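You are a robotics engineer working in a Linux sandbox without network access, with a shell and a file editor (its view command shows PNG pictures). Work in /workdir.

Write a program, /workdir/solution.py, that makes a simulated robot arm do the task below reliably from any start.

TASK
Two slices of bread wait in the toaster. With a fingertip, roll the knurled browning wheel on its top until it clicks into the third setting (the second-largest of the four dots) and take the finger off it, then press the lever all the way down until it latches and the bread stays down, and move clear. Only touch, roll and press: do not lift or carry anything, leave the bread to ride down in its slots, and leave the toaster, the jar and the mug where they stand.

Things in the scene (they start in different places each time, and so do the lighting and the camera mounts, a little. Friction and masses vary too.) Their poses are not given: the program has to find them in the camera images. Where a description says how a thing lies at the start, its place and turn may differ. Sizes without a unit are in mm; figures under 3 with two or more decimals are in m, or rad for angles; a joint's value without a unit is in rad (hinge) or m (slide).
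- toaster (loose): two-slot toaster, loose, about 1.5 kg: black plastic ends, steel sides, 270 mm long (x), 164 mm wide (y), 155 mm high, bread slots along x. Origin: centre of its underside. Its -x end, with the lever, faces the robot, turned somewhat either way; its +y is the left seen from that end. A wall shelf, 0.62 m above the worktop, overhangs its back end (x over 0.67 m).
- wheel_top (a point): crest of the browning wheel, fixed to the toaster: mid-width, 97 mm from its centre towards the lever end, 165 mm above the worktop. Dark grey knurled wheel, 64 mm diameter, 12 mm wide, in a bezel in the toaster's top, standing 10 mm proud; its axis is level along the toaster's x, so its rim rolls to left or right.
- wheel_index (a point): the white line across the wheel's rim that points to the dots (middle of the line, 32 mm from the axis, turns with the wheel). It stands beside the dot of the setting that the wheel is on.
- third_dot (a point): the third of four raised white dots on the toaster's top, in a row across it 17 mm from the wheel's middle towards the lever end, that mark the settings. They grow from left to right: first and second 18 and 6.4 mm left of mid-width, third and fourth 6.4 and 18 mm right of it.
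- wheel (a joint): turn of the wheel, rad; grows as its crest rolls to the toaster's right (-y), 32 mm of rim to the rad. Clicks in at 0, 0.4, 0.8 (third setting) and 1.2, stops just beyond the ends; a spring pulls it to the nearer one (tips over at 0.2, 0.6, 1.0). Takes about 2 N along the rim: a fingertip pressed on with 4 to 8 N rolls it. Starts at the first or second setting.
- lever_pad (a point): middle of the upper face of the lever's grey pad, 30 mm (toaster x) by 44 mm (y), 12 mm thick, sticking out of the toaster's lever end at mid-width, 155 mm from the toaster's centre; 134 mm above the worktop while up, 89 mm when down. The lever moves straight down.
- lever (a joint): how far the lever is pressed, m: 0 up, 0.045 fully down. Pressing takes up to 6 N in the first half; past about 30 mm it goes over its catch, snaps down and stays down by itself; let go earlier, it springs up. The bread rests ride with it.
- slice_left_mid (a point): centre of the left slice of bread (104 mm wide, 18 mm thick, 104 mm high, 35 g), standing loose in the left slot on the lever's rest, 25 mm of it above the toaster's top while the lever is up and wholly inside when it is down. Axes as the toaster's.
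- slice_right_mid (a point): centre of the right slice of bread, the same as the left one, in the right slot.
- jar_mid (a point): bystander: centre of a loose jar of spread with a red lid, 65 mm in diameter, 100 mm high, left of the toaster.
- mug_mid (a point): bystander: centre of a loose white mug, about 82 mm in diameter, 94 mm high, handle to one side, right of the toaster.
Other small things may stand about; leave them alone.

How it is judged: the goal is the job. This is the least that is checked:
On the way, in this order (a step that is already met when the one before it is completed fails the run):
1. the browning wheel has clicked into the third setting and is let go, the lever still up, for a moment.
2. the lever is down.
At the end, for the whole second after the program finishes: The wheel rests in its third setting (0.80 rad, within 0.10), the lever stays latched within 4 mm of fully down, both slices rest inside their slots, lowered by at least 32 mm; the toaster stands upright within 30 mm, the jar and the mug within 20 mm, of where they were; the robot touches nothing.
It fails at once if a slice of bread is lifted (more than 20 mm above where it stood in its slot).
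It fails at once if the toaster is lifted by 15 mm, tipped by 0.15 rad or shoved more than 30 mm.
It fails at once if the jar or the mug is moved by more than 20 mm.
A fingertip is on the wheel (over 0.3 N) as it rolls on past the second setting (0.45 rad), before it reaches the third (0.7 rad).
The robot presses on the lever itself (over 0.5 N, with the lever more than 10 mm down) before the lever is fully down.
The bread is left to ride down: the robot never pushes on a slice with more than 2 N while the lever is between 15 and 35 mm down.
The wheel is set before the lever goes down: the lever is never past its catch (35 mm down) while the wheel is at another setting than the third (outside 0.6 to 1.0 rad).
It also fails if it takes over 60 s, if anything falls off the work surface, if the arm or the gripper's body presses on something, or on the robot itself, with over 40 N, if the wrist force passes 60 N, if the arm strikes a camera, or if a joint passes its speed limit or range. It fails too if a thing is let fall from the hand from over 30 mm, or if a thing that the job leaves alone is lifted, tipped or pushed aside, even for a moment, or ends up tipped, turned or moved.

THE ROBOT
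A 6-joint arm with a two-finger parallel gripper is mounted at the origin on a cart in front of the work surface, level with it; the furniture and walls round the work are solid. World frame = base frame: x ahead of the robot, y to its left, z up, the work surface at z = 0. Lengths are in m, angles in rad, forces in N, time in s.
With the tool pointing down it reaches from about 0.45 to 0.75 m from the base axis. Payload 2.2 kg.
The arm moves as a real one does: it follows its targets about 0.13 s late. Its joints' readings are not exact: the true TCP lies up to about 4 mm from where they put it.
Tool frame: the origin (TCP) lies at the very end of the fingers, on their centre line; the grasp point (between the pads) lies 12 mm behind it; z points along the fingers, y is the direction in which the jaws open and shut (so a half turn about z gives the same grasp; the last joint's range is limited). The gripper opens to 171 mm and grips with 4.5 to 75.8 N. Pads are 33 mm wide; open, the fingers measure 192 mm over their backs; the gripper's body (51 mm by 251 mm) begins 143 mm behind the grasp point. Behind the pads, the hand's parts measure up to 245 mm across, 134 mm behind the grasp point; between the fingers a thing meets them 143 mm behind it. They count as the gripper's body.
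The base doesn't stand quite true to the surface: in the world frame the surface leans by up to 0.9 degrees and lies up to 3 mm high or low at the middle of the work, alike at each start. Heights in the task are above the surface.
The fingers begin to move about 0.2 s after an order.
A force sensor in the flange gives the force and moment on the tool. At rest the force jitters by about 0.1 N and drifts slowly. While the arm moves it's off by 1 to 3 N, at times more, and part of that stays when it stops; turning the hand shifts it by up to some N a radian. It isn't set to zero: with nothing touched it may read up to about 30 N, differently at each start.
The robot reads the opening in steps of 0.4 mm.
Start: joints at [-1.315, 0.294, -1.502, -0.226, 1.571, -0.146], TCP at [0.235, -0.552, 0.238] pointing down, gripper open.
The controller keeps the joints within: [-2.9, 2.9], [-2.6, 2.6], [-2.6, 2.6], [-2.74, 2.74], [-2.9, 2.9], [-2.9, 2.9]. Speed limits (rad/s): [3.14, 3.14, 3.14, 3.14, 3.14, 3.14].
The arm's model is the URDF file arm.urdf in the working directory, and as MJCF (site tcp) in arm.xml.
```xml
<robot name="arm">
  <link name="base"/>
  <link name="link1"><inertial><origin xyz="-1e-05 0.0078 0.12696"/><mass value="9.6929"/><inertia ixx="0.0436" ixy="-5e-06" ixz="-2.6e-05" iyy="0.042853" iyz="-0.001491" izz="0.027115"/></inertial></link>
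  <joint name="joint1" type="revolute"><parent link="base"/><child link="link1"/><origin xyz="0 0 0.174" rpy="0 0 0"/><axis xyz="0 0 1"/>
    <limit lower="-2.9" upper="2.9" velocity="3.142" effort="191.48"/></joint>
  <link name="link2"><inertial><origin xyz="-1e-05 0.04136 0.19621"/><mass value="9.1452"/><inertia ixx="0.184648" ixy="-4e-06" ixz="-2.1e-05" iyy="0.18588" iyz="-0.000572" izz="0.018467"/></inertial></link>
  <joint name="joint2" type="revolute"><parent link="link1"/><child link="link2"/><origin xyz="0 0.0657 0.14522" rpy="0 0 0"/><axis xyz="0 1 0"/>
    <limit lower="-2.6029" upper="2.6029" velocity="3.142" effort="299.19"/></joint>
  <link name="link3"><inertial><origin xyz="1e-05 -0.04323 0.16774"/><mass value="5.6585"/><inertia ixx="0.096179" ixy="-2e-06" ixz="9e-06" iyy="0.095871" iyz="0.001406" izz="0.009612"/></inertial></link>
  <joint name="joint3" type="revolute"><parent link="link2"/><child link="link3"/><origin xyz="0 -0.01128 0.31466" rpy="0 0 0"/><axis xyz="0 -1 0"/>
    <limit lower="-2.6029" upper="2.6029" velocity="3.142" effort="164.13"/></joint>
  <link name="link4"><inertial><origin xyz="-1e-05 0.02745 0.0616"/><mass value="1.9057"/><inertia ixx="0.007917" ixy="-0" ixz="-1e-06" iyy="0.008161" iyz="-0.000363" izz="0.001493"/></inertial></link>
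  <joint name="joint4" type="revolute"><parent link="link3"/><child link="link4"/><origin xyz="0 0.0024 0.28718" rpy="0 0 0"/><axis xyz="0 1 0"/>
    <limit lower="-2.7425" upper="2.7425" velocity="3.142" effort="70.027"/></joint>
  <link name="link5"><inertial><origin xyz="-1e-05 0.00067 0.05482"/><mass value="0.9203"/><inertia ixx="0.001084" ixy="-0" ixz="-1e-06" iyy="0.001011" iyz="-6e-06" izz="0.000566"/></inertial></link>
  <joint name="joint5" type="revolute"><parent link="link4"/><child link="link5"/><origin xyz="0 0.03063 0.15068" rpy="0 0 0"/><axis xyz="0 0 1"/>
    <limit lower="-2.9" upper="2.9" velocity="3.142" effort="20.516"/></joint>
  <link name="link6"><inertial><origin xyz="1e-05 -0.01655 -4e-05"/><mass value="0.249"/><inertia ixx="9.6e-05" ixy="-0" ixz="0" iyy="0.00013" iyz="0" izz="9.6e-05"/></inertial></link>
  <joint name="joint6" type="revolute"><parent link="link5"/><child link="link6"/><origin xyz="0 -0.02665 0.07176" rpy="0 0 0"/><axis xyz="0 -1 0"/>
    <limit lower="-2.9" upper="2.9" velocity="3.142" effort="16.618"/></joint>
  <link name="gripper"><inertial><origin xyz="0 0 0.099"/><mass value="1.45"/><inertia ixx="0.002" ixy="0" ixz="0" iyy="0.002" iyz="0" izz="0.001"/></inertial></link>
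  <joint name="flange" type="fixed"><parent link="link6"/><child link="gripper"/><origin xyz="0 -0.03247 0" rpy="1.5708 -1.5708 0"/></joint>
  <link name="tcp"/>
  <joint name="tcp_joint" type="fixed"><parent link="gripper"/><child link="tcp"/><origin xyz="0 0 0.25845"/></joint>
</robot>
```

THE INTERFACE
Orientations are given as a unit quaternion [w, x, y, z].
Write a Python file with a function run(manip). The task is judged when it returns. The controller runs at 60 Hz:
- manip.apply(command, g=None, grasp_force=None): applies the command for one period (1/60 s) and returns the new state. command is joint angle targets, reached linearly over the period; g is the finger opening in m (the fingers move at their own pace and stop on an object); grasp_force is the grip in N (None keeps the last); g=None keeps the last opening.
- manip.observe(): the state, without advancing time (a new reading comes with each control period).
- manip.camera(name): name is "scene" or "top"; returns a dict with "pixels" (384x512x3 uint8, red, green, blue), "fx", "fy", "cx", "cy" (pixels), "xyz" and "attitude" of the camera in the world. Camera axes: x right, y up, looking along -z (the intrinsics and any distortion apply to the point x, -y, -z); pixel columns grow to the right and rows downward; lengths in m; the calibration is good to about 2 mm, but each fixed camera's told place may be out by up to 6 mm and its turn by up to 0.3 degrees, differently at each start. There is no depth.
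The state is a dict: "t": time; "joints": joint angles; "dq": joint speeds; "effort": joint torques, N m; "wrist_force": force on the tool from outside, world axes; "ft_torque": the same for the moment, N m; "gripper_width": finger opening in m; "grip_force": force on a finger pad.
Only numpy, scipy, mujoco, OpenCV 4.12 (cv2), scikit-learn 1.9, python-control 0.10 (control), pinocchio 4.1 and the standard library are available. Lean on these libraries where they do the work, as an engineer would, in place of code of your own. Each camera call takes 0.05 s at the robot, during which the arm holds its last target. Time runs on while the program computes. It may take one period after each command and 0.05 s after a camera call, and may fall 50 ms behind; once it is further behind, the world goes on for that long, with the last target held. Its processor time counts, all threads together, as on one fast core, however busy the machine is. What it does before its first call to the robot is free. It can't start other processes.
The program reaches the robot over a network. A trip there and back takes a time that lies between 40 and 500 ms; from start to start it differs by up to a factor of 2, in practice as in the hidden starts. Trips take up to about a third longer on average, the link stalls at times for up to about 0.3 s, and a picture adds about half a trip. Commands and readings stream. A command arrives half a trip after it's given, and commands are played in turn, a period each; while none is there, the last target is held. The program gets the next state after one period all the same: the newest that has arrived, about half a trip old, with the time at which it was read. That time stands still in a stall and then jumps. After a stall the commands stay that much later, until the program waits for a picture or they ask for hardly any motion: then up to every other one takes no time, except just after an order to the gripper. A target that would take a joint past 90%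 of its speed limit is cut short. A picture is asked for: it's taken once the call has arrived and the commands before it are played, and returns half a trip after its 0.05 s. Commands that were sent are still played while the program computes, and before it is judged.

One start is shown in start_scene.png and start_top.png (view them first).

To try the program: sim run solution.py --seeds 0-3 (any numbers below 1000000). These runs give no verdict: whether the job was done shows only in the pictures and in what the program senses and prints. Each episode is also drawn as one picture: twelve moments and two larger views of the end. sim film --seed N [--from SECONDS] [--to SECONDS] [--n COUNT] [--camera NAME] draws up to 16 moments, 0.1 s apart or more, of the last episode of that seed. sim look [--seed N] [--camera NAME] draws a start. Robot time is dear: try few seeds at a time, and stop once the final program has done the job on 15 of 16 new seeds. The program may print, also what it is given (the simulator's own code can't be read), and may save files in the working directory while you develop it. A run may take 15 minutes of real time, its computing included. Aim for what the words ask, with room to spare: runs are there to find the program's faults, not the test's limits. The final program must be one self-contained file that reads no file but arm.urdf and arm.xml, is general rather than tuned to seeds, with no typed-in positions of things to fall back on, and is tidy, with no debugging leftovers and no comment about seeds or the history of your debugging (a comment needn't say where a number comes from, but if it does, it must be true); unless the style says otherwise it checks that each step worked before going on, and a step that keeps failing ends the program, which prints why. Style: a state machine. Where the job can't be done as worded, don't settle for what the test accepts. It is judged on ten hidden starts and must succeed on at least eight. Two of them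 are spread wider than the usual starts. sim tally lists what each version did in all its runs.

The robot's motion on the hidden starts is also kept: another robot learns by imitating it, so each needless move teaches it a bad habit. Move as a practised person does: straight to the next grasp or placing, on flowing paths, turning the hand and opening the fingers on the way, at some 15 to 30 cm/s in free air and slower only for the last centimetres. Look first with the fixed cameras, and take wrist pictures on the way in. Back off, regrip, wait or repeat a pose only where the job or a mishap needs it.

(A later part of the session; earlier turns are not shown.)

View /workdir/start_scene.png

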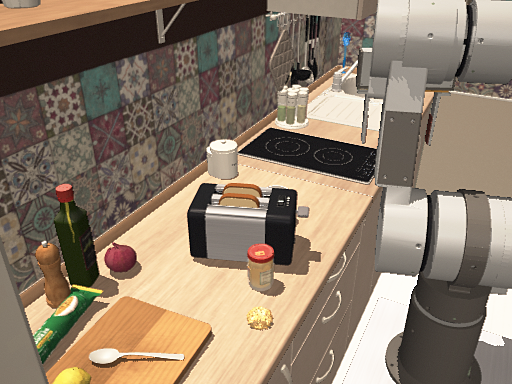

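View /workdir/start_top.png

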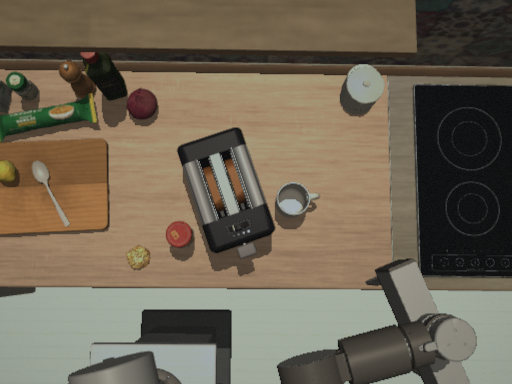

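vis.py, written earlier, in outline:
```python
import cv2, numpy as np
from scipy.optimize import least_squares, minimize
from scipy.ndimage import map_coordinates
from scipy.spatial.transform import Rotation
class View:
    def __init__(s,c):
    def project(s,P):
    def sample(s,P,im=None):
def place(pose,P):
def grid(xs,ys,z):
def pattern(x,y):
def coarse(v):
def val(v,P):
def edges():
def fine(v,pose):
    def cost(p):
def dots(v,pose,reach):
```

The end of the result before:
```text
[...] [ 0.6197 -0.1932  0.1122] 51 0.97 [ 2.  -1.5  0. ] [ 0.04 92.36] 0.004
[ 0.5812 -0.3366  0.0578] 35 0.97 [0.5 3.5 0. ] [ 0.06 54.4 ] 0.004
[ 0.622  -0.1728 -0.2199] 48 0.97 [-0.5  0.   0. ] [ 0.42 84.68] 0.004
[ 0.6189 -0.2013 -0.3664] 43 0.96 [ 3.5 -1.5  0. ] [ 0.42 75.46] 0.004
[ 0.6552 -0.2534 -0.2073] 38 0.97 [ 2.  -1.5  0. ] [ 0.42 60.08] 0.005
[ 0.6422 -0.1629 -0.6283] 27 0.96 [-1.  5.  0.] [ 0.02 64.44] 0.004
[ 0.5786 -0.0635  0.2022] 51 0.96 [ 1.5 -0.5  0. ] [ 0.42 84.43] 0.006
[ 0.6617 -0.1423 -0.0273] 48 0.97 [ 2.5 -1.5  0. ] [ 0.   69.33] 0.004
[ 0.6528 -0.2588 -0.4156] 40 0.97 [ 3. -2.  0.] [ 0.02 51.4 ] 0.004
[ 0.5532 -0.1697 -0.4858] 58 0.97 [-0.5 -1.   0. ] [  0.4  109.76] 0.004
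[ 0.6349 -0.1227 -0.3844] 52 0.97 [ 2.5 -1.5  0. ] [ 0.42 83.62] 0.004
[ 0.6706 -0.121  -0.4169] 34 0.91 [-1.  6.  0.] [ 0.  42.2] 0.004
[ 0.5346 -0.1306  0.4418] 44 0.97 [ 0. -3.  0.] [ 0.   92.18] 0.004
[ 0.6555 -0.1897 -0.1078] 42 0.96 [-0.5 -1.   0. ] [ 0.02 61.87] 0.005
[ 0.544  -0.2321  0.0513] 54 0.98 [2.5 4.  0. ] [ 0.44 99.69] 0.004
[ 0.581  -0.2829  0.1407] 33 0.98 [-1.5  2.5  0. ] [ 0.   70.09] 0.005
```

```bash
cd /workdir; (cat vis.py | sed '/^if __name__/,$d'; cat <<'E'
import mujoco,pickle,os
M=mujoco.MjModel.from_xml_path('arm.xml'); Dm=mujoco.MjData(M)
def fk(q):
    Dm.qpos[:]=q; mujoco.mj_kinematics(M,Dm); return Dm.site_xpos[0].copy(),Dm.site_xmat[0].reshape(3,3).copy()
def ik(q,p,R):
    J=np.zeros((6,6))
    for _ in range(3):
        a,B=fk(q); mujoco.mj_comPos(M,Dm); mujoco.mj_jacSite(M,Dm,J[:3],J[3:],0)
        q=q+np.linalg.solve(J,np.r_[p-a,Rotation.from_matrix(R@B.T).as_rotvec()])
    return q
def down(a):
    y=np.array([np.cos(a),np.sin(a),0]); z=np.array([0,0,-1.]); return np.c_[np.cross(y,z),y,z]
def run(m):
    log=[];pics=[]
    def snap():
        d={n:m.camera(n) for n in ('top','scene')}; d['state']=m.observe(); pics.append(d); return d
    d=snap(); v=View(d['top']); b=coarse(v); p,_=fine(v,np.array(b[1:])); p,_,_=dots(v,p,.008)
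    ps,_,_=dots(View(d['scene']),p,.025); a=index(v,p)[0]; print(p,ps,a); pose=(p+ps)/2
    S=dict(q=m.observe()['joints']); S['p'],R=fk(S['q']); S['a']=np.arctan2(R[1,1],R[0,1]); print(R,S['a'])
    def step(p,a,tag):
        S['q']=ik(S['q'],p,down(a)); S['p']=p; S['a']=a; s=m.apply(S['q'],g=0.,grasp_force=20); log.append(dict(s,cmd=p,tag=tag,tcp=fk(s['joints'])[0])); return s
    def move(p,a,T,tag):
        p0,a0=S['p'],S['a']; n=int(T*60)
        for i in range(1,n+1):
            u=i/n; u=u**3*(10-15*u+6*u*u); step(p0+(p-p0)*u,a0+(a-a0)*u,tag)
    L=lambda *x: place(pose,np.array(x))
    yaw=pose[2]
    if abs(S['a']-yaw)>np.pi/2: yaw+=np.pi*np.sign(S['a']-yaw)
    travel=(.8-a)*.032
    move(L(-.097,travel/2,.195),yaw,2.5,'go'); move(S['p'],yaw,.5,'hold'); snap()
    move(L(-.097,travel/2,.180),yaw,.5,'go'); move(S['p'],yaw,.5,'hold')
    f0=np.mean([l['wrist_force'] for l in log[-10:]],0)
    while S['p'][2]>.15:
        s=step(S['p']-[0,0,.005/60],yaw,'down')
        if s['wrist_force'][2]-f0[2]>4: break
    move(S['p'],yaw,.7,'hold'); snap()
    move(L(-.097,-travel/2,S['p'][2]),yaw,2,'roll'); move(S['p'],yaw,.4,'hold')
    move(S['p']+[0,0,.02],yaw,.6,'up'); move(L(-.160,0,.18),yaw,1,'go'); move(S['p'],yaw,.4,'hold'); snap()
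    move(L(-.160,0,.145),yaw,1,'go');move(S['p'],yaw,.3,'hold')
    f0=log[-1]['wrist_force']
    while S['p'][2]>.085:
        s=step(S['p']-[0,0,.02/60],yaw,'press')
        if s['wrist_force'][2]-f0[2]>12: break
    snap()
    move(L(-.165,0,.2),yaw,1,'go'); move(L(-.25,-.1,.24),yaw,1,'go'); snap()
    pickle.dump(dict(log=log,pics=pics,pose=pose),open('data/e0.pkl','wb'))
E
) > explore.py; sim run explore.py --seeds 0
```

```text
seed 0: ran (21.95 s, 0.07 s of it while the program computed)
  peaks (forces smoothed over 0.04 s; joint_speed as a share of its limit): {'wrist_N': 18.14, 'joint_speed': 0.25}
  printed:
    [ 0.64384479 -0.26718973  0.08749797] [ 0.62919926 -0.26044374  0.08749797] 0.020000000000000018
    [[ 0.39097318 -0.92039384 -0.00389389]
     [-0.9202716  -0.39098549  0.01518319]
     [-0.01549697 -0.00235279 -0.99987715]] -2.739889407598982
seed 0 drawn, picture: /workdir/pics/film_3_0.png
1 run
```

View /workdir/pics/film_3_0.png

```bash
cd /workdir; python -c "import matplotlib; print(matplotlib.__version__)"; cat > /tmp/p.py <<'E'
import pickle,numpy as np,cv2,sys
sys.path.insert(0,'/workdir')
from vis import *
np.set_printoptions(suppress=True,precision=2,linewidth=170)
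d=pickle.load(open('data/e0.pkl','rb')); log=d['log']; pose=d['pose']
loc=lambda p:place((0,0,-pose[2]),p-[pose[0],pose[1],0])*1e3
f0=log[0]['wrist_force'];t0=log[0]['ft_torque']
for i,l in enumerate(log):
    if i%8==0: print(i,l['tag'],'%.2f'%l['t'],loc(l['cmd']),loc(l['tcp']),place((0,0,-pose[2]),l['wrist_force']-f0),place((0,0,-pose[2]),l['ft_torque']-t0),round(l['gripper_width']*1e3))
out=[]
for p in d['pics'][1:]:
    r=[]
    for n in ('scene','top'):
        v=View(p[n]); u=v.project(place(pose,np.array([-.12,0,.2]))).astype(int)
        r.append(cv2.resize(v.rgb[u[1]-60:u[1]+50,u[0]-40:u[0]+40,::-1],None,fx=5,fy=5,interpolation=cv2.INTER_CUBIC))
    out.append(np.vstack(r))
cv2.imwrite('/tmp/m.png',np.hstack(out))
E
python /tmp/p.py
```

View /tmp/m.png

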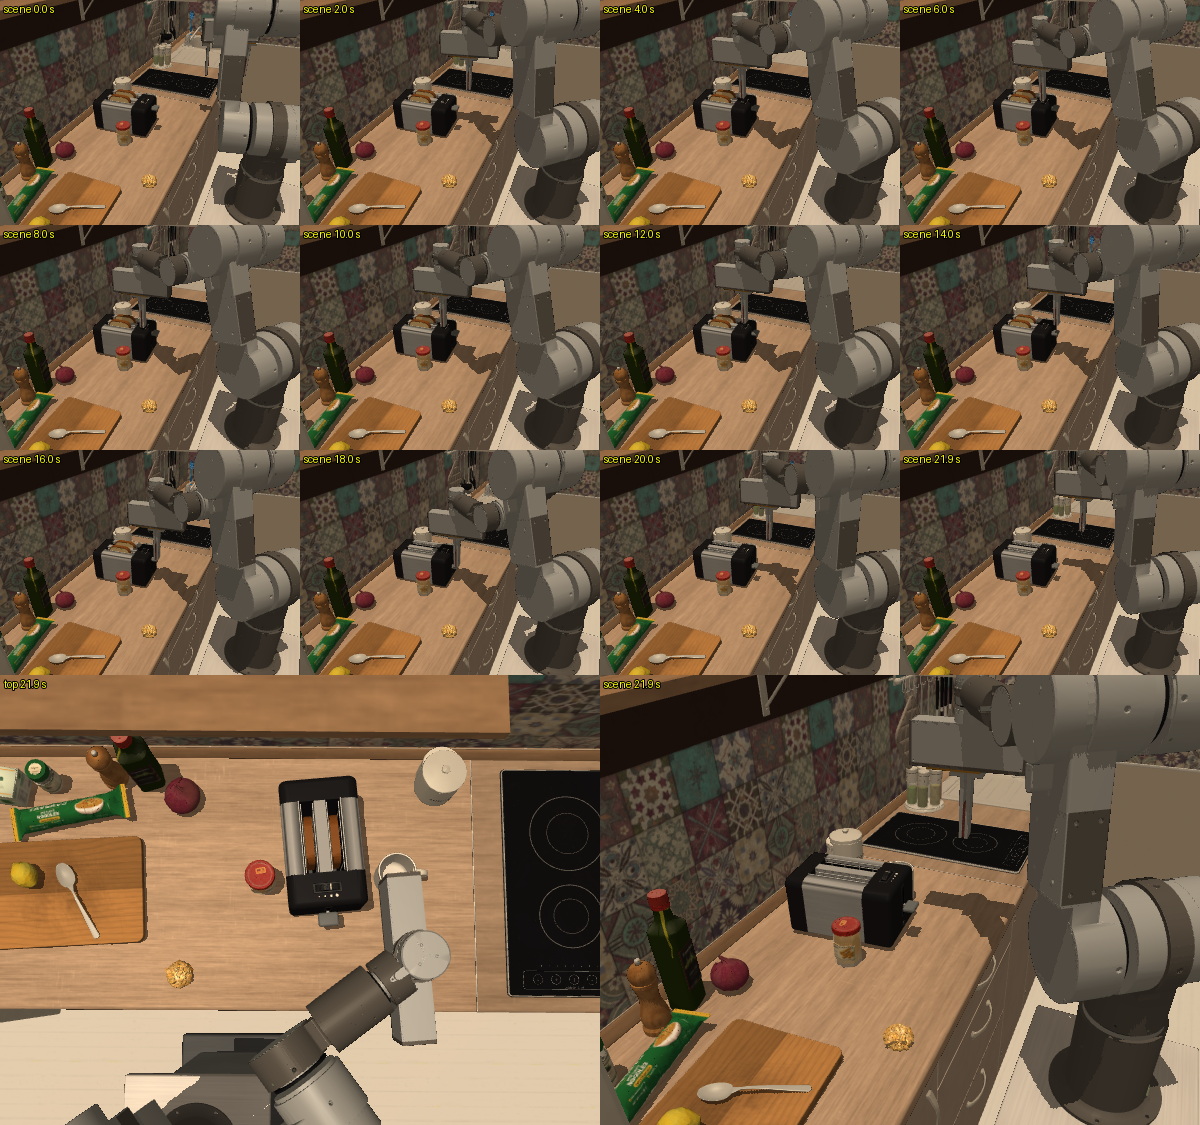

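```text
3.11.2
0 go 0.27 [-426.52 -246.61  232.19] [-426.53 -246.61  232.19] [0. 0. 0.] [0. 0. 0.] 172
8 go 0.46 [-425.88 -246.1   232.12] [-426.95 -246.22  231.48] [-1.23 -0.71  1.2 ] [-0.08  0.12 -0.01] 172
16 go 0.59 [-422.51 -243.45  231.74] [-427.03 -242.59  228.23] [-0.97  0.92 -1.75] [ 0.05  0.05 -0.01] 170
24 go 0.72 [-414.83 -237.42  230.87] [-424.11 -243.75  231.36] [-0.76 -0.31  0.02] [-0.01  0.05  0.  ] 155
32 go 0.86 [-402.   -227.33  229.43] [-417.56 -238.69  230.37] [-0.31 -1.42 -0.2 ] [-0.02  0.05 -0.01] 139
40 go 0.99 [-383.81 -213.02  227.37] [-405.93 -230.07  229.54] [-0.39  0.14 -0.47] [-0.01  0.05  0.01] 122
48 go 1.12 [-360.59 -194.77  224.75] [-389.16 -217.08  227.96] [-0.58  0.28 -0.01] [-0.01  0.05  0.  ] 105
56 go 1.26 [-333.11 -173.16  221.65] [-367.38 -200.02  225.66] [-0.73 -0.1   0.01] [-0.01  0.04  0.  ] 88
64 go 1.39 [-302.47 -149.07  218.19] [-341.09 -179.44  222.91] [-0.29  0.75 -0.69] [0.02 0.04 0.01] 71
72 go 1.52 [-270.   -123.54  214.53] [-311.31 -156.07  219.72] [-0.62  0.45  0.38] [ 0.01  0.02 -0.  ] 54
80 go 1.66 [-237.15  -97.72  210.82] [-279.32 -130.92  216.23] [0.52 0.08 0.43] [0.06 0.02 0.02] 37
88 go 1.79 [-205.42  -72.77  207.24] [-246.41 -105.26  213.49] [-0.26  0.54 -0.6 ] [ 0.06 -0.03  0.  ] 20
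96 go 1.93 [-176.21  -49.8   203.94] [-214.76  -79.28  209.03] [ 2.3   0.46 -0.61] [ 0.09 -0.04  0.01] 4
104 go 2.06 [-150.74  -29.77  201.07] [-184.9   -55.52  205.36] [ 1.12  0.01 -0.12] [ 0.07 -0.04  0.  ] 0
112 go 2.19 [-129.96  -13.44  198.72] [-158.34  -34.47  202.22] [ 0.7   0.05 -0.3 ] [ 0.07 -0.08  0.  ] 0
120 go 2.33 [-114.44   -1.23  196.97] [-136.21  -16.84  199.47] [ 1.59  0.61 -0.01] [ 0.09 -0.07  0.  ] 0
128 go 2.46 [-104.25    6.78  195.82] [-119.12   -3.29  197.37] [ 1.51  0.19 -0.73] [ 0.1  -0.1   0.02] 0
136 go 2.59 [-98.88  11.01 195.21] [-107.15    5.72  196.14] [ 1.16  0.25 -0.4 ] [ 0.12 -0.08  0.01] 0
144 go 2.72 [-97.12  12.39 195.01] [-100.53    9.97  195.62] [ 1.6   0.71 -0.93] [ 0.09 -0.08  0.02] 0
152 hold 2.86 [-97.    12.48 195.  ] [-97.74  12.02 195.09] [ 1.07 -0.4  -0.09] [ 0.06 -0.05  0.  ] 0
160 hold 2.99 [-97.    12.48 195.  ] [-97.25  12.19 195.15] [ 1.24 -0.38 -0.24] [ 0.05 -0.05  0.01] 0
168 hold 3.12 [-97.    12.48 195.  ] [-97.17  12.22 195.16] [ 1.64 -0.26 -0.43] [ 0.06 -0.06  0.01] 0
176 hold 3.26 [-97.    12.48 195.  ] [-97.1   12.34 195.07] [ 1.57 -0.33 -0.15] [ 0.06 -0.05  0.  ] 0
184 go 3.64 [-97.    12.48 194.47] [-96.99  12.48 195.01] [ 1.19 -0.5  -0.19] [ 0.06 -0.04  0.01] 0
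192 go 3.77 [-97.    12.48 189.35] [-96.95  12.48 194.92] [ 1.   -0.39 -0.1 ] [ 0.07 -0.03  0.01] 0
200 go 3.90 [-97.    12.48 182.45] [-96.14  11.8  192.88] [ 1.45 -0.79  0.45] [ 0.05 -0.06  0.  ] 0
208 go 4.04 [-97.    12.48 180.01] [-97.35  12.76 183.72] [ 1.27 -0.05 -0.1 ] [ 0.07 -0.04  0.01] 0
216 hold 4.17 [-97.    12.48 180.  ] [-97.62  12.96 179.33] [ 1.33 -0.09 -0.51] [ 0.07 -0.04  0.01] 0
224 hold 4.30 [-97.    12.48 180.  ] [-96.8   12.34 180.16] [ 1.78 -0.35  0.21] [ 0.05 -0.08  0.01] 0
232 hold 4.44 [-97.    12.48 180.  ] [-96.92  12.41 179.95] [ 1.45 -0.42 -0.46] [ 0.06 -0.03  0.01] 0
240 down 4.58 [-97.    12.48 179.92] [-96.99  12.47 179.83] [ 1.33 -0.32 -0.45] [ 0.05 -0.05  0.02] 0
248 down 4.71 [-97.    12.48 179.25] [-97.    12.48 179.81] [ 1.24 -0.44 -0.08] [ 0.06 -0.05  0.01] 0
256 down 4.84 [-97.    12.48 178.58] [-96.94  12.44 179.66] [ 1.29 -0.2  -0.02] [ 0.06 -0.04  0.01] 0
264 down 4.97 [-97.    12.48 177.92] [-96.85  12.38 179.42] [ 1.13 -0.42 -0.49] [ 0.07 -0.04  0.01] 0
272 down 5.11 [-97.    12.48 177.25] [-96.95  12.45 178.44] [ 0.82 -0.44 -0.05] [ 0.06 -0.04  0.02] 0
280 down 5.24 [-97.    12.48 176.58] [-97.    12.48 177.54] [ 1.05 -0.55  0.21] [ 0.06 -0.04  0.  ] 0
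288 down 5.38 [-97.    12.48 175.92] [-96.98  12.47 176.84] [ 1.19 -0.01  0.11] [ 0.06 -0.05  0.01] 0
296 down 5.51 [-97.    12.48 175.25] [-96.99  12.48 176.13] [ 1.23 -0.52  0.09] [ 0.06 -0.05  0.01] 0
304 down 5.64 [-97.    12.48 174.58] [-96.99  12.48 175.46] [ 1.11 -0.26 -0.1 ] [ 0.07 -0.04  0.01] 0
312 down 5.78 [-97.    12.48 173.92] [-96.99  12.48 174.78] [ 1.38 -0.41  0.3 ] [ 0.06 -0.05  0.02] 0
320 down 5.91 [-97.    12.48 173.25] [-96.99  12.48 174.11] [ 1.48 -0.23  0.01] [ 0.07 -0.06  0.01] 0
328 down 6.04 [-97.    12.48 172.58] [-96.99  12.48 173.44] [ 1.52 -0.27  0.09] [ 0.06 -0.05  0.01] 0
336 down 6.17 [-97.    12.48 171.92] [-96.99  12.48 172.78] [ 1.44 -0.05  0.05] [ 0.07 -0.06  0.01] 0
344 down 6.31 [-97.    12.48 171.25] [-96.99  12.48 172.11] [ 1.27 -0.15 -0.3 ] [ 0.08 -0.06  0.02] 0
352 down 6.43 [-97.    12.48 170.58] [-96.99  12.48 171.49] [ 1.37 -0.21  0.08] [ 0.07 -0.05  0.01] 0
360 down 6.58 [-97.    12.48 169.92] [-96.99  12.49 170.78] [ 1.21 -0.15  0.03] [ 0.07 -0.05  0.02] 0
368 down 6.71 [-97.    12.48 169.25] [-96.99  12.48 170.11] [1.42 0.17 0.02] [ 0.07 -0.05  0.01] 0
376 down 6.84 [-97.    12.48 168.58] [-97.    12.48 169.44] [ 1.12  0.08 -0.17] [ 0.07 -0.04  0.01] 0
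384 down 6.97 [-97.    12.48 167.92] [-97.    12.47 168.78] [1.08 0.19 0.24] [ 0.07 -0.05  0.02] 0
392 down 7.11 [-97.    12.48 167.25] [-96.99  12.48 168.11] [0.85 0.28 0.06] [ 0.07 -0.04 -0.  ] 0
400 down 7.24 [-97.    12.48 166.58] [-97.    12.48 167.44] [ 1.68  0.25 -0.21] [ 0.08 -0.05  0.02] 0
408 down 7.37 [-97.    12.48 165.92] [-96.99  12.48 166.82] [ 1.4  -0.08 -0.1 ] [ 0.06 -0.05  0.01] 0
416 down 7.51 [-97.    12.48 165.25] [-97.    12.48 166.11] [ 1.58  0.   -0.18] [ 0.07 -0.06  0.02] 0
424 down 7.64 [-97.    12.48 164.58] [-97.    12.48 165.44] [ 1.9   0.02 -0.09] [ 0.07 -0.07  0.01] 0
432 down 7.78 [-97.    12.48 163.92] [-96.99  12.49 164.78] [ 1.85  0.25 -0.14] [ 0.08 -0.07  0.01] 0
440 down 7.91 [-97.    12.48 163.25] [-97.    12.48 164.11] [1.83 0.07 0.11] [ 0.07 -0.08  0.02] 0
448 down 8.04 [-97.    12.48 162.58] [-96.89  12.18 163.82] [0.37 0.6  2.37] [ 0.17  0.26 -0.01] 0
456 hold 8.18 [-97.    12.48 162.25] [-96.8   11.75 163.7 ] [-1.25  1.14  5.59] [ 0.29  0.75 -0.02] 0
464 hold 8.31 [-97.    12.48 162.25] [-96.74  11.37 163.64] [-2.88  1.13  8.05] [ 0.36  1.08 -0.04] 0
472 hold 8.44 [-97.    12.48 162.25] [-96.74  11.35 163.64] [-3.06  1.31  8.01] [ 0.35  1.1  -0.04] 0
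480 hold 8.57 [-97.    12.48 162.25] [-96.74  11.35 163.64] [-2.87  1.03  7.97] [ 0.36  1.11 -0.04] 0
488 hold 8.71 [-97.    12.48 162.25] [-96.73  11.34 163.65] [-2.78  1.01  7.98] [ 0.36  1.11 -0.04] 0
496 roll 9.11 [-97.    12.48 162.25] [-96.73  11.34 163.65] [-2.96  1.06  8.03] [ 0.34  1.1  -0.04] 0
504 roll 9.24 [-97.    12.35 162.25] [-96.74  11.34 163.64] [-2.96  1.13  7.97] [ 0.34  1.11 -0.03] 0
512 roll 9.38 [-97.    11.82 162.25] [-96.73  11.33 163.64] [-2.78  1.22  8.22] [ 0.36  1.13 -0.03] 0
520 roll 9.45 [-97.    10.69 162.25] [-96.72  11.26 163.62] [-3.26  1.26  8.81] [ 0.38  1.19 -0.04] 0
528 roll 9.64 [-97.     8.94 162.25] [-96.7   10.6  163.61] [-3.69  1.3  10.4 ] [ 0.49  1.41 -0.05] 0
536 roll 9.77 [-97.     6.61 162.25] [-96.68   9.39 163.67] [-5.02  2.11 10.52] [ 0.58  1.62 -0.06] 0
544 roll 9.91 [-97.     3.83 162.25] [-96.75   7.03 163.74] [-4.29  1.33  9.93] [ 0.33  1.46 -0.05] 0
552 roll 10.04 [-97.     0.78 162.25] [-96.83   4.02 163.79] [-2.8  -0.24  7.51] [-0.21  1.01 -0.02] 0
560 roll 10.18 [-97.    -2.32 162.25] [-96.84   1.03 163.8 ] [-2.24 -0.42  7.98] [-0.14  1.03 -0.02] 0
568 roll 10.31 [-97.    -5.27 162.25] [-96.78  -1.67 163.78] [-3.92  0.9   9.92] [ 0.44  1.43 -0.01] 0
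576 roll 10.44 [-97.    -7.84 162.25] [-96.77  -4.52 163.77] [-4.64  2.79 10.73] [0.67 1.6  0.01] 0
584 roll 10.57 [-97.    -9.9  162.25] [-96.85  -7.79 163.83] [-3.35 -0.32  9.2 ] [0.05 1.22 0.02] 0
592 roll 10.71 [-97.   -11.33 162.25] [-96.89 -10.58 163.86] [-2.44 -1.42  8.57] [-0.22  1.03  0.03] 0
600 roll 10.84 [-97.   -12.15 162.25] [-96.87 -12.3  163.84] [-3.13 -0.33  9.21] [0.04 1.19 0.03] 0
608 roll 10.97 [-97.   -12.45 162.25] [-96.85 -13.36 163.83] [-3.51  0.22  9.59] [0.27 1.34 0.05] 0
616 hold 11.11 [-97.   -12.48 162.25] [-96.84 -13.92 163.83] [-4.2   0.72  9.65] [0.38 1.43 0.06] 0
624 hold 11.24 [-97.   -12.48 162.25] [-96.83 -14.08 163.83] [-4.1   0.85  9.49] [0.4  1.44 0.06] 0
632 hold 11.38 [-97.   -12.48 162.25] [-96.83 -14.07 163.83] [-4.3   0.59  9.48] [0.41 1.45 0.05] 0
640 up 11.51 [-97.   -12.48 162.28] [-96.83 -14.08 163.83] [-4.18  0.83  9.58] [0.4  1.44 0.06] 0
648 up 11.64 [-97.   -12.48 164.95] [-96.84 -14.07 163.83] [-4.37  0.6   9.81] [0.36 1.4  0.06] 0
656 up 11.78 [-97.   -12.48 172.25] [-97.   -13.28 163.93] [-0.03 -0.81  4.92] [0.   0.37 0.03] 0
664 up 11.91 [-97.   -12.48 179.55] [-98.37 -10.88 166.47] [ 1.76 -0.14 -1.35] [ 0.09 -0.04  0.02] 0
672 up 12.04 [-97.   -12.48 182.22] [-96.45 -12.4  177.57] [ 1.27 -0.17  0.13] [ 0.07 -0.05 -0.  ] 0
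680 go 12.18 [-97.54 -12.37 182.23] [-96.42 -12.61 182.32] [ 1.41 -0.34 -0.3 ] [ 0.07 -0.06  0.01] 0
688 go 12.31 [-102.46  -11.4   182.05] [-97.29 -12.25 181.78] [ 1.34  0.14 -0.64] [ 0.09 -0.07  0.01] 0
696 go 12.44 [-113.48   -9.22  181.66] [-100.87  -11.61  181.73] [ 1.91  0.41 -0.12] [ 0.06 -0.13  0.01] 0
704 go 12.57 [-128.5    -6.24  181.13] [-110.34   -9.73  181.48] [ 2.27  0.45 -0.08] [ 0.06 -0.11  0.01] 0
712 go 12.71 [-143.52   -3.26  180.59] [-124.21   -7.11  181.53] [ 1.73 -0.84  0.24] [ 0.06 -0.08  0.  ] 0
720 go 12.84 [-154.54   -1.08  180.2 ] [-139.34   -4.15  181.42] [ 0.68 -0.18  0.08] [ 0.07 -0.03  0.01] 0
728 go 12.97 [-159.46   -0.11  180.02] [-151.62   -1.76  181.39] [ 1.74 -0.66  0.12] [0.07 0.   0.02] 0
736 hold 13.11 [-160.    0.  180.] [-158.1    -0.55  181.1 ] [ 1.22  0.23 -0.21] [0.08 0.   0.01] 0
744 hold 13.24 [-160.    0.  180.] [-159.69   -0.15  180.35] [ 1.37 -0.46 -0.28] [ 0.05 -0.05  0.  ] 0
752 hold 13.38 [-160.    0.  180.] [-159.74   -0.12  180.25] [ 1.43 -0.55 -0.13] [ 0.06 -0.05  0.01] 0
760 go 13.78 [-160.      0.    179.99] [-159.98    0.02  179.93] [ 1.23 -0.44 -0.16] [ 0.06 -0.05  0.02] 0
768 go 13.91 [-160.      0.    178.76] [-160.01    0.01  179.91] [ 1.25 -0.39  0.11] [ 0.07 -0.05  0.01] 0
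776 go 14.04 [-160.      0.    174.29] [-159.77   -0.23  179.86] [1.15 0.14 0.12] [ 0.06 -0.03  0.  ] 0
784 go 14.18 [-160.      0.    166.82] [-159.56   -0.43  176.77] [1.21 0.06 0.88] [ 0.05 -0.05  0.01] 0
792 go 14.31 [-160.      0.    158.18] [-159.95   -0.06  169.18] [1.19 0.12 0.51] [ 0.07 -0.05  0.01] 0
800 go 14.44 [-160.      0.    150.71] [-160.12    0.11  160.32] [ 1.5  -0.07 -0.8 ] [ 0.05 -0.05 -0.  ] 0
808 go 14.57 [-160.      0.    146.24] [-160.26    0.23  152.21] [ 1.37 -0.46  0.07] [ 0.06 -0.06  0.01] 0
816 go 14.71 [-160.      0.    145.01] [-160.26    0.23  146.92] [ 1.13 -0.17 -0.31] [ 0.08 -0.04  0.  ] 0
824 hold 14.84 [-160.    0.  145.] [-160.06    0.04  145.21] [ 1.23 -0.36 -0.15] [ 0.06 -0.06  0.01] 0
832 hold 14.97 [-160.    0.  145.] [-159.78   -0.22  145.43] [ 1.46 -0.17  0.11] [ 0.06 -0.06  0.02] 0
840 press 15.11 [-160.      0.    143.67] [-159.88   -0.12  145.28] [ 1.42 -0.18 -0.02] [ 0.06 -0.04  0.01] 0
848 press 15.24 [-160.    0.  141.] [-159.62   -0.35  144.91] [ 1.78 -0.14  0.59] [ 0.05 -0.06  0.01] 0
856 press 15.38 [-160.      0.    138.33] [-160.04    0.04  141.72] [ 1.41 -0.72 -0.18] [ 0.05 -0.04  0.01] 0
864 press 15.51 [-160.      0.    135.67] [-160.06    0.06  138.93] [ 1.07 -0.42  0.02] [ 0.06 -0.03  0.01] 0
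872 press 15.64 [-160.    0.  133.] [-160.     -0.01  136.39] [ 2.33 -0.42 -0.16] [ 0.08 -0.08  0.01] 0
880 press 15.78 [-160.      0.    130.33] [-159.99   -0.01  133.75] [ 1.47  0.18 -0.32] [ 0.08 -0.06  0.02] 0
888 press 15.91 [-160.      0.    127.67] [-159.98   -0.08  131.25] [-0.19  1.7   2.15] [0.43 0.38 0.  ] 0
896 press 16.04 [-160.    0.  125.] [-159.98   -0.1   128.63] [-0.58  1.1   3.8 ] [0.6  0.6  0.01] 0
904 press 16.18 [-160.      0.    122.33] [-159.99   -0.11  125.95] [-1.44  2.03  4.59] [ 0.73  0.77 -0.  ] 0
912 press 16.31 [-160.      0.    119.67] [-160.     -0.13  123.27] [-2.23  1.84  5.46] [0.82 0.91 0.01] 0
920 press 16.40 [-160.    0.  117.] [-160.01   -0.12  121.4 ] [-2.7   2.11  5.44] [ 0.84  0.95 -0.  ] 0
928 press 16.57 [-160.      0.    114.33] [-160.04   -0.1   118.27] [-1.24  1.96  4.84] [0.69 0.76 0.01] 0
936 press 16.71 [-160.      0.    111.67] [-160.03   -0.12  116.52] [-2.19  3.05  5.19] [0.88 1.   0.  ] 0
944 press 16.84 [-160.    0.  109.] [-160.05   -0.1   113.82] [-0.99  1.98  4.47] [ 0.69  0.81 -0.  ] 0
952 press 16.98 [-160.      0.    106.33] [-160.07   -0.07  111.02] [-1.3   0.93  3.33] [0.48 0.64 0.01] 0
960 press 17.11 [-160.      0.    103.67] [-160.09   -0.05  108.28] [-0.33  0.8   3.02] [0.29 0.44 0.01] 0
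968 press 17.24 [-160.    0.  101.] [-159.97   -0.05  105.66] [ 0.61 -0.53  0.91] [0.06 0.15 0.02] 0
976 press 17.38 [-160.      0.     98.33] [-159.81    0.17  102.99] [ 1.37 -0.7  -0.25] [ 0.05 -0.05  0.02] 0
984 press 17.51 [-160.      0.     95.67] [-159.82    0.17  100.36] [ 1.2  -1.02 -0.54] [ 0.03 -0.04 -0.  ] 0
992 press 17.64 [-160.    0.   93.] [-159.8     0.15   97.75] [ 1.46 -0.19 -0.59] [ 0.06 -0.04  0.02] 0
1000 press 17.77 [-160.      0.     90.33] [-159.87    0.08   95.1 ] [ 1.17  0.31 -0.02] [ 0.08 -0.04  0.01] 0
1008 press 17.91 [-160.      0.     87.67] [-159.92    0.03   92.44] [ 1.49  0.05 -0.27] [ 0.06 -0.05  0.01] 0
1016 press 18.04 [-160.    0.   85.] [-159.94    0.     89.78] [ 1.86 -0.18  0.52] [ 0.06 -0.08  0.01] 0
1024 go 18.50 [-160.1     0.     87.21] [-158.55   -2.5    88.13] [-5.19  2.84 16.55] [1.27 1.82 0.11] 0
1032 go 18.63 [-160.61    0.     99.01] [-158.67   -2.27   88.33] [ 3.41 -3.55  4.51] [-0.77 -0.58  0.02] 0
1040 go 18.77 [-161.59    0.    121.51] [-162.95    2.18   91.14] [ 1.01  0.29 -2.81] [ 0.14 -0.02  0.03] 0
1048 go 18.90 [-162.81    0.    149.67] [-162.82    1.26  111.66] [ 1.91  0.06 -1.37] [ 0.04 -0.08  0.01] 0
1056 go 19.03 [-163.95   -0.    175.86] [-163.36    0.74  139.26] [ 0.86 -0.02 -0.49] [ 0.06 -0.05  0.02] 0
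1064 go 19.17 [-164.71   -0.    193.34] [-163.77    0.06  167.62] [ 0.98 -0.31  0.69] [ 0.08 -0.05  0.02] 0
1072 go 19.30 [-164.99   -0.    199.69] [-164.23   -0.33  188.79] [ 0.14 -0.22  0.69] [ 0.06 -0.04  0.01] 0
1080 go 19.43 [-165.23   -0.27  200.11] [-164.75   -0.24  198.36] [1.38 0.12 0.74] [ 0.08 -0.06  0.01] 0
1088 go 19.57 [-169.92   -5.79  202.32] [-165.77    0.51  198.45] [ 2.14  0.08 -0.28] [ 0.1  -0.08  0.02] 0
1096 go 19.70 [-182.84  -20.99  208.4 ] [-168.94   -2.83  199.59] [ 2.31  0.42 -1.27] [ 0.14 -0.14  0.01] 0
1104 go 19.83 [-202.2   -43.77  217.51] [-179.13  -15.78  205.56] [ 1.58  0.84 -1.39] [ 0.18 -0.14  0.03] 0
1112 go 19.97 [-223.02  -68.26  227.3 ] [-196.58  -37.06  214.6 ] [ 1.77 -0.65  0.08] [ 0.11 -0.09  0.01] 0
1120 go 20.10 [-239.64  -87.81  235.13] [-217.22  -61.64  224.6 ] [ 1.62 -1.9  -0.37] [ 0.02 -0.03  0.01] 0
1128 go 20.23 [-248.37  -98.08  239.23] [-235.49  -83.24  233.38] [ 0.15 -1.21 -0.71] [-0.01  0.01  0.02] 0
1136 go 20.37 [-250. -100.  240.] [-246.43  -96.5   239.49] [ 0.27 -1.84  1.09] [-0.03  0.04  0.  ] 0
```

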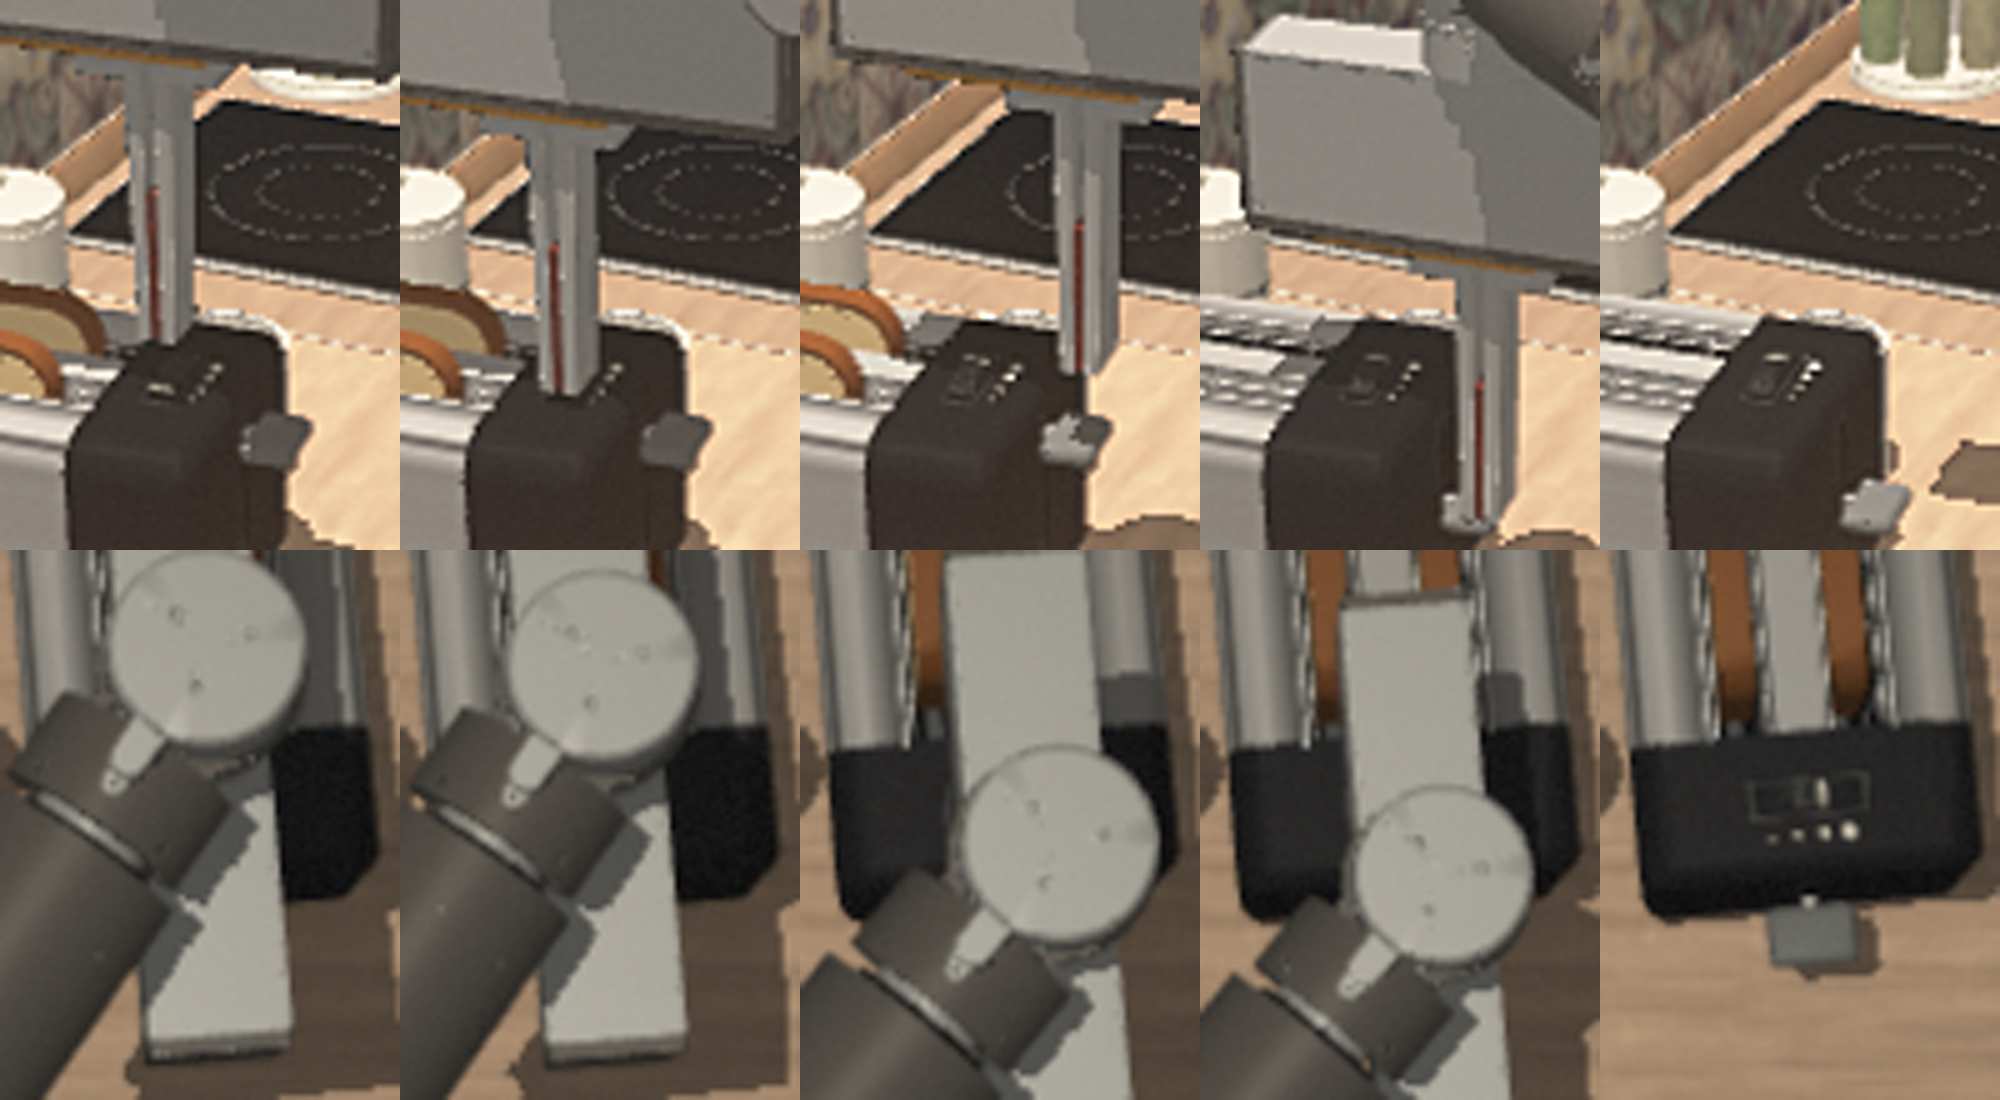

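```bash
cd /workdir; cat > /tmp/p2.py <<'E'
import pickle,numpy as np,sys
sys.path.insert(0,'/workdir')
from vis import *
import matplotlib; matplotlib.use('Agg'); import matplotlib.pyplot as plt
d=pickle.load(open('data/e0.pkl','rb')); log=d['log']; pose=d['pose']
r=lambda k:place((0,0,-pose[2]),np.array([l[k] for l in log]))
F=r('wrist_force');T=r('ft_torque');P=r('tcp');C=r('cmd'); F-=F[400:430].mean(0);T-=T[400:430].mean(0)
f,a=plt.subplots(3,1,figsize=(14,11))
a[0].plot(F[430:680]);a[0].plot(T[430:680,0]/.26,'k');a[0].grid()
a[1].plot(F[860:1050]);a[1].grid()
a[2].plot(P[:40,2]);a[2].plot(C[:40,2])
plt.savefig('/tmp/m.png')
E
python /tmp/p2.py
```

View /tmp/m.png

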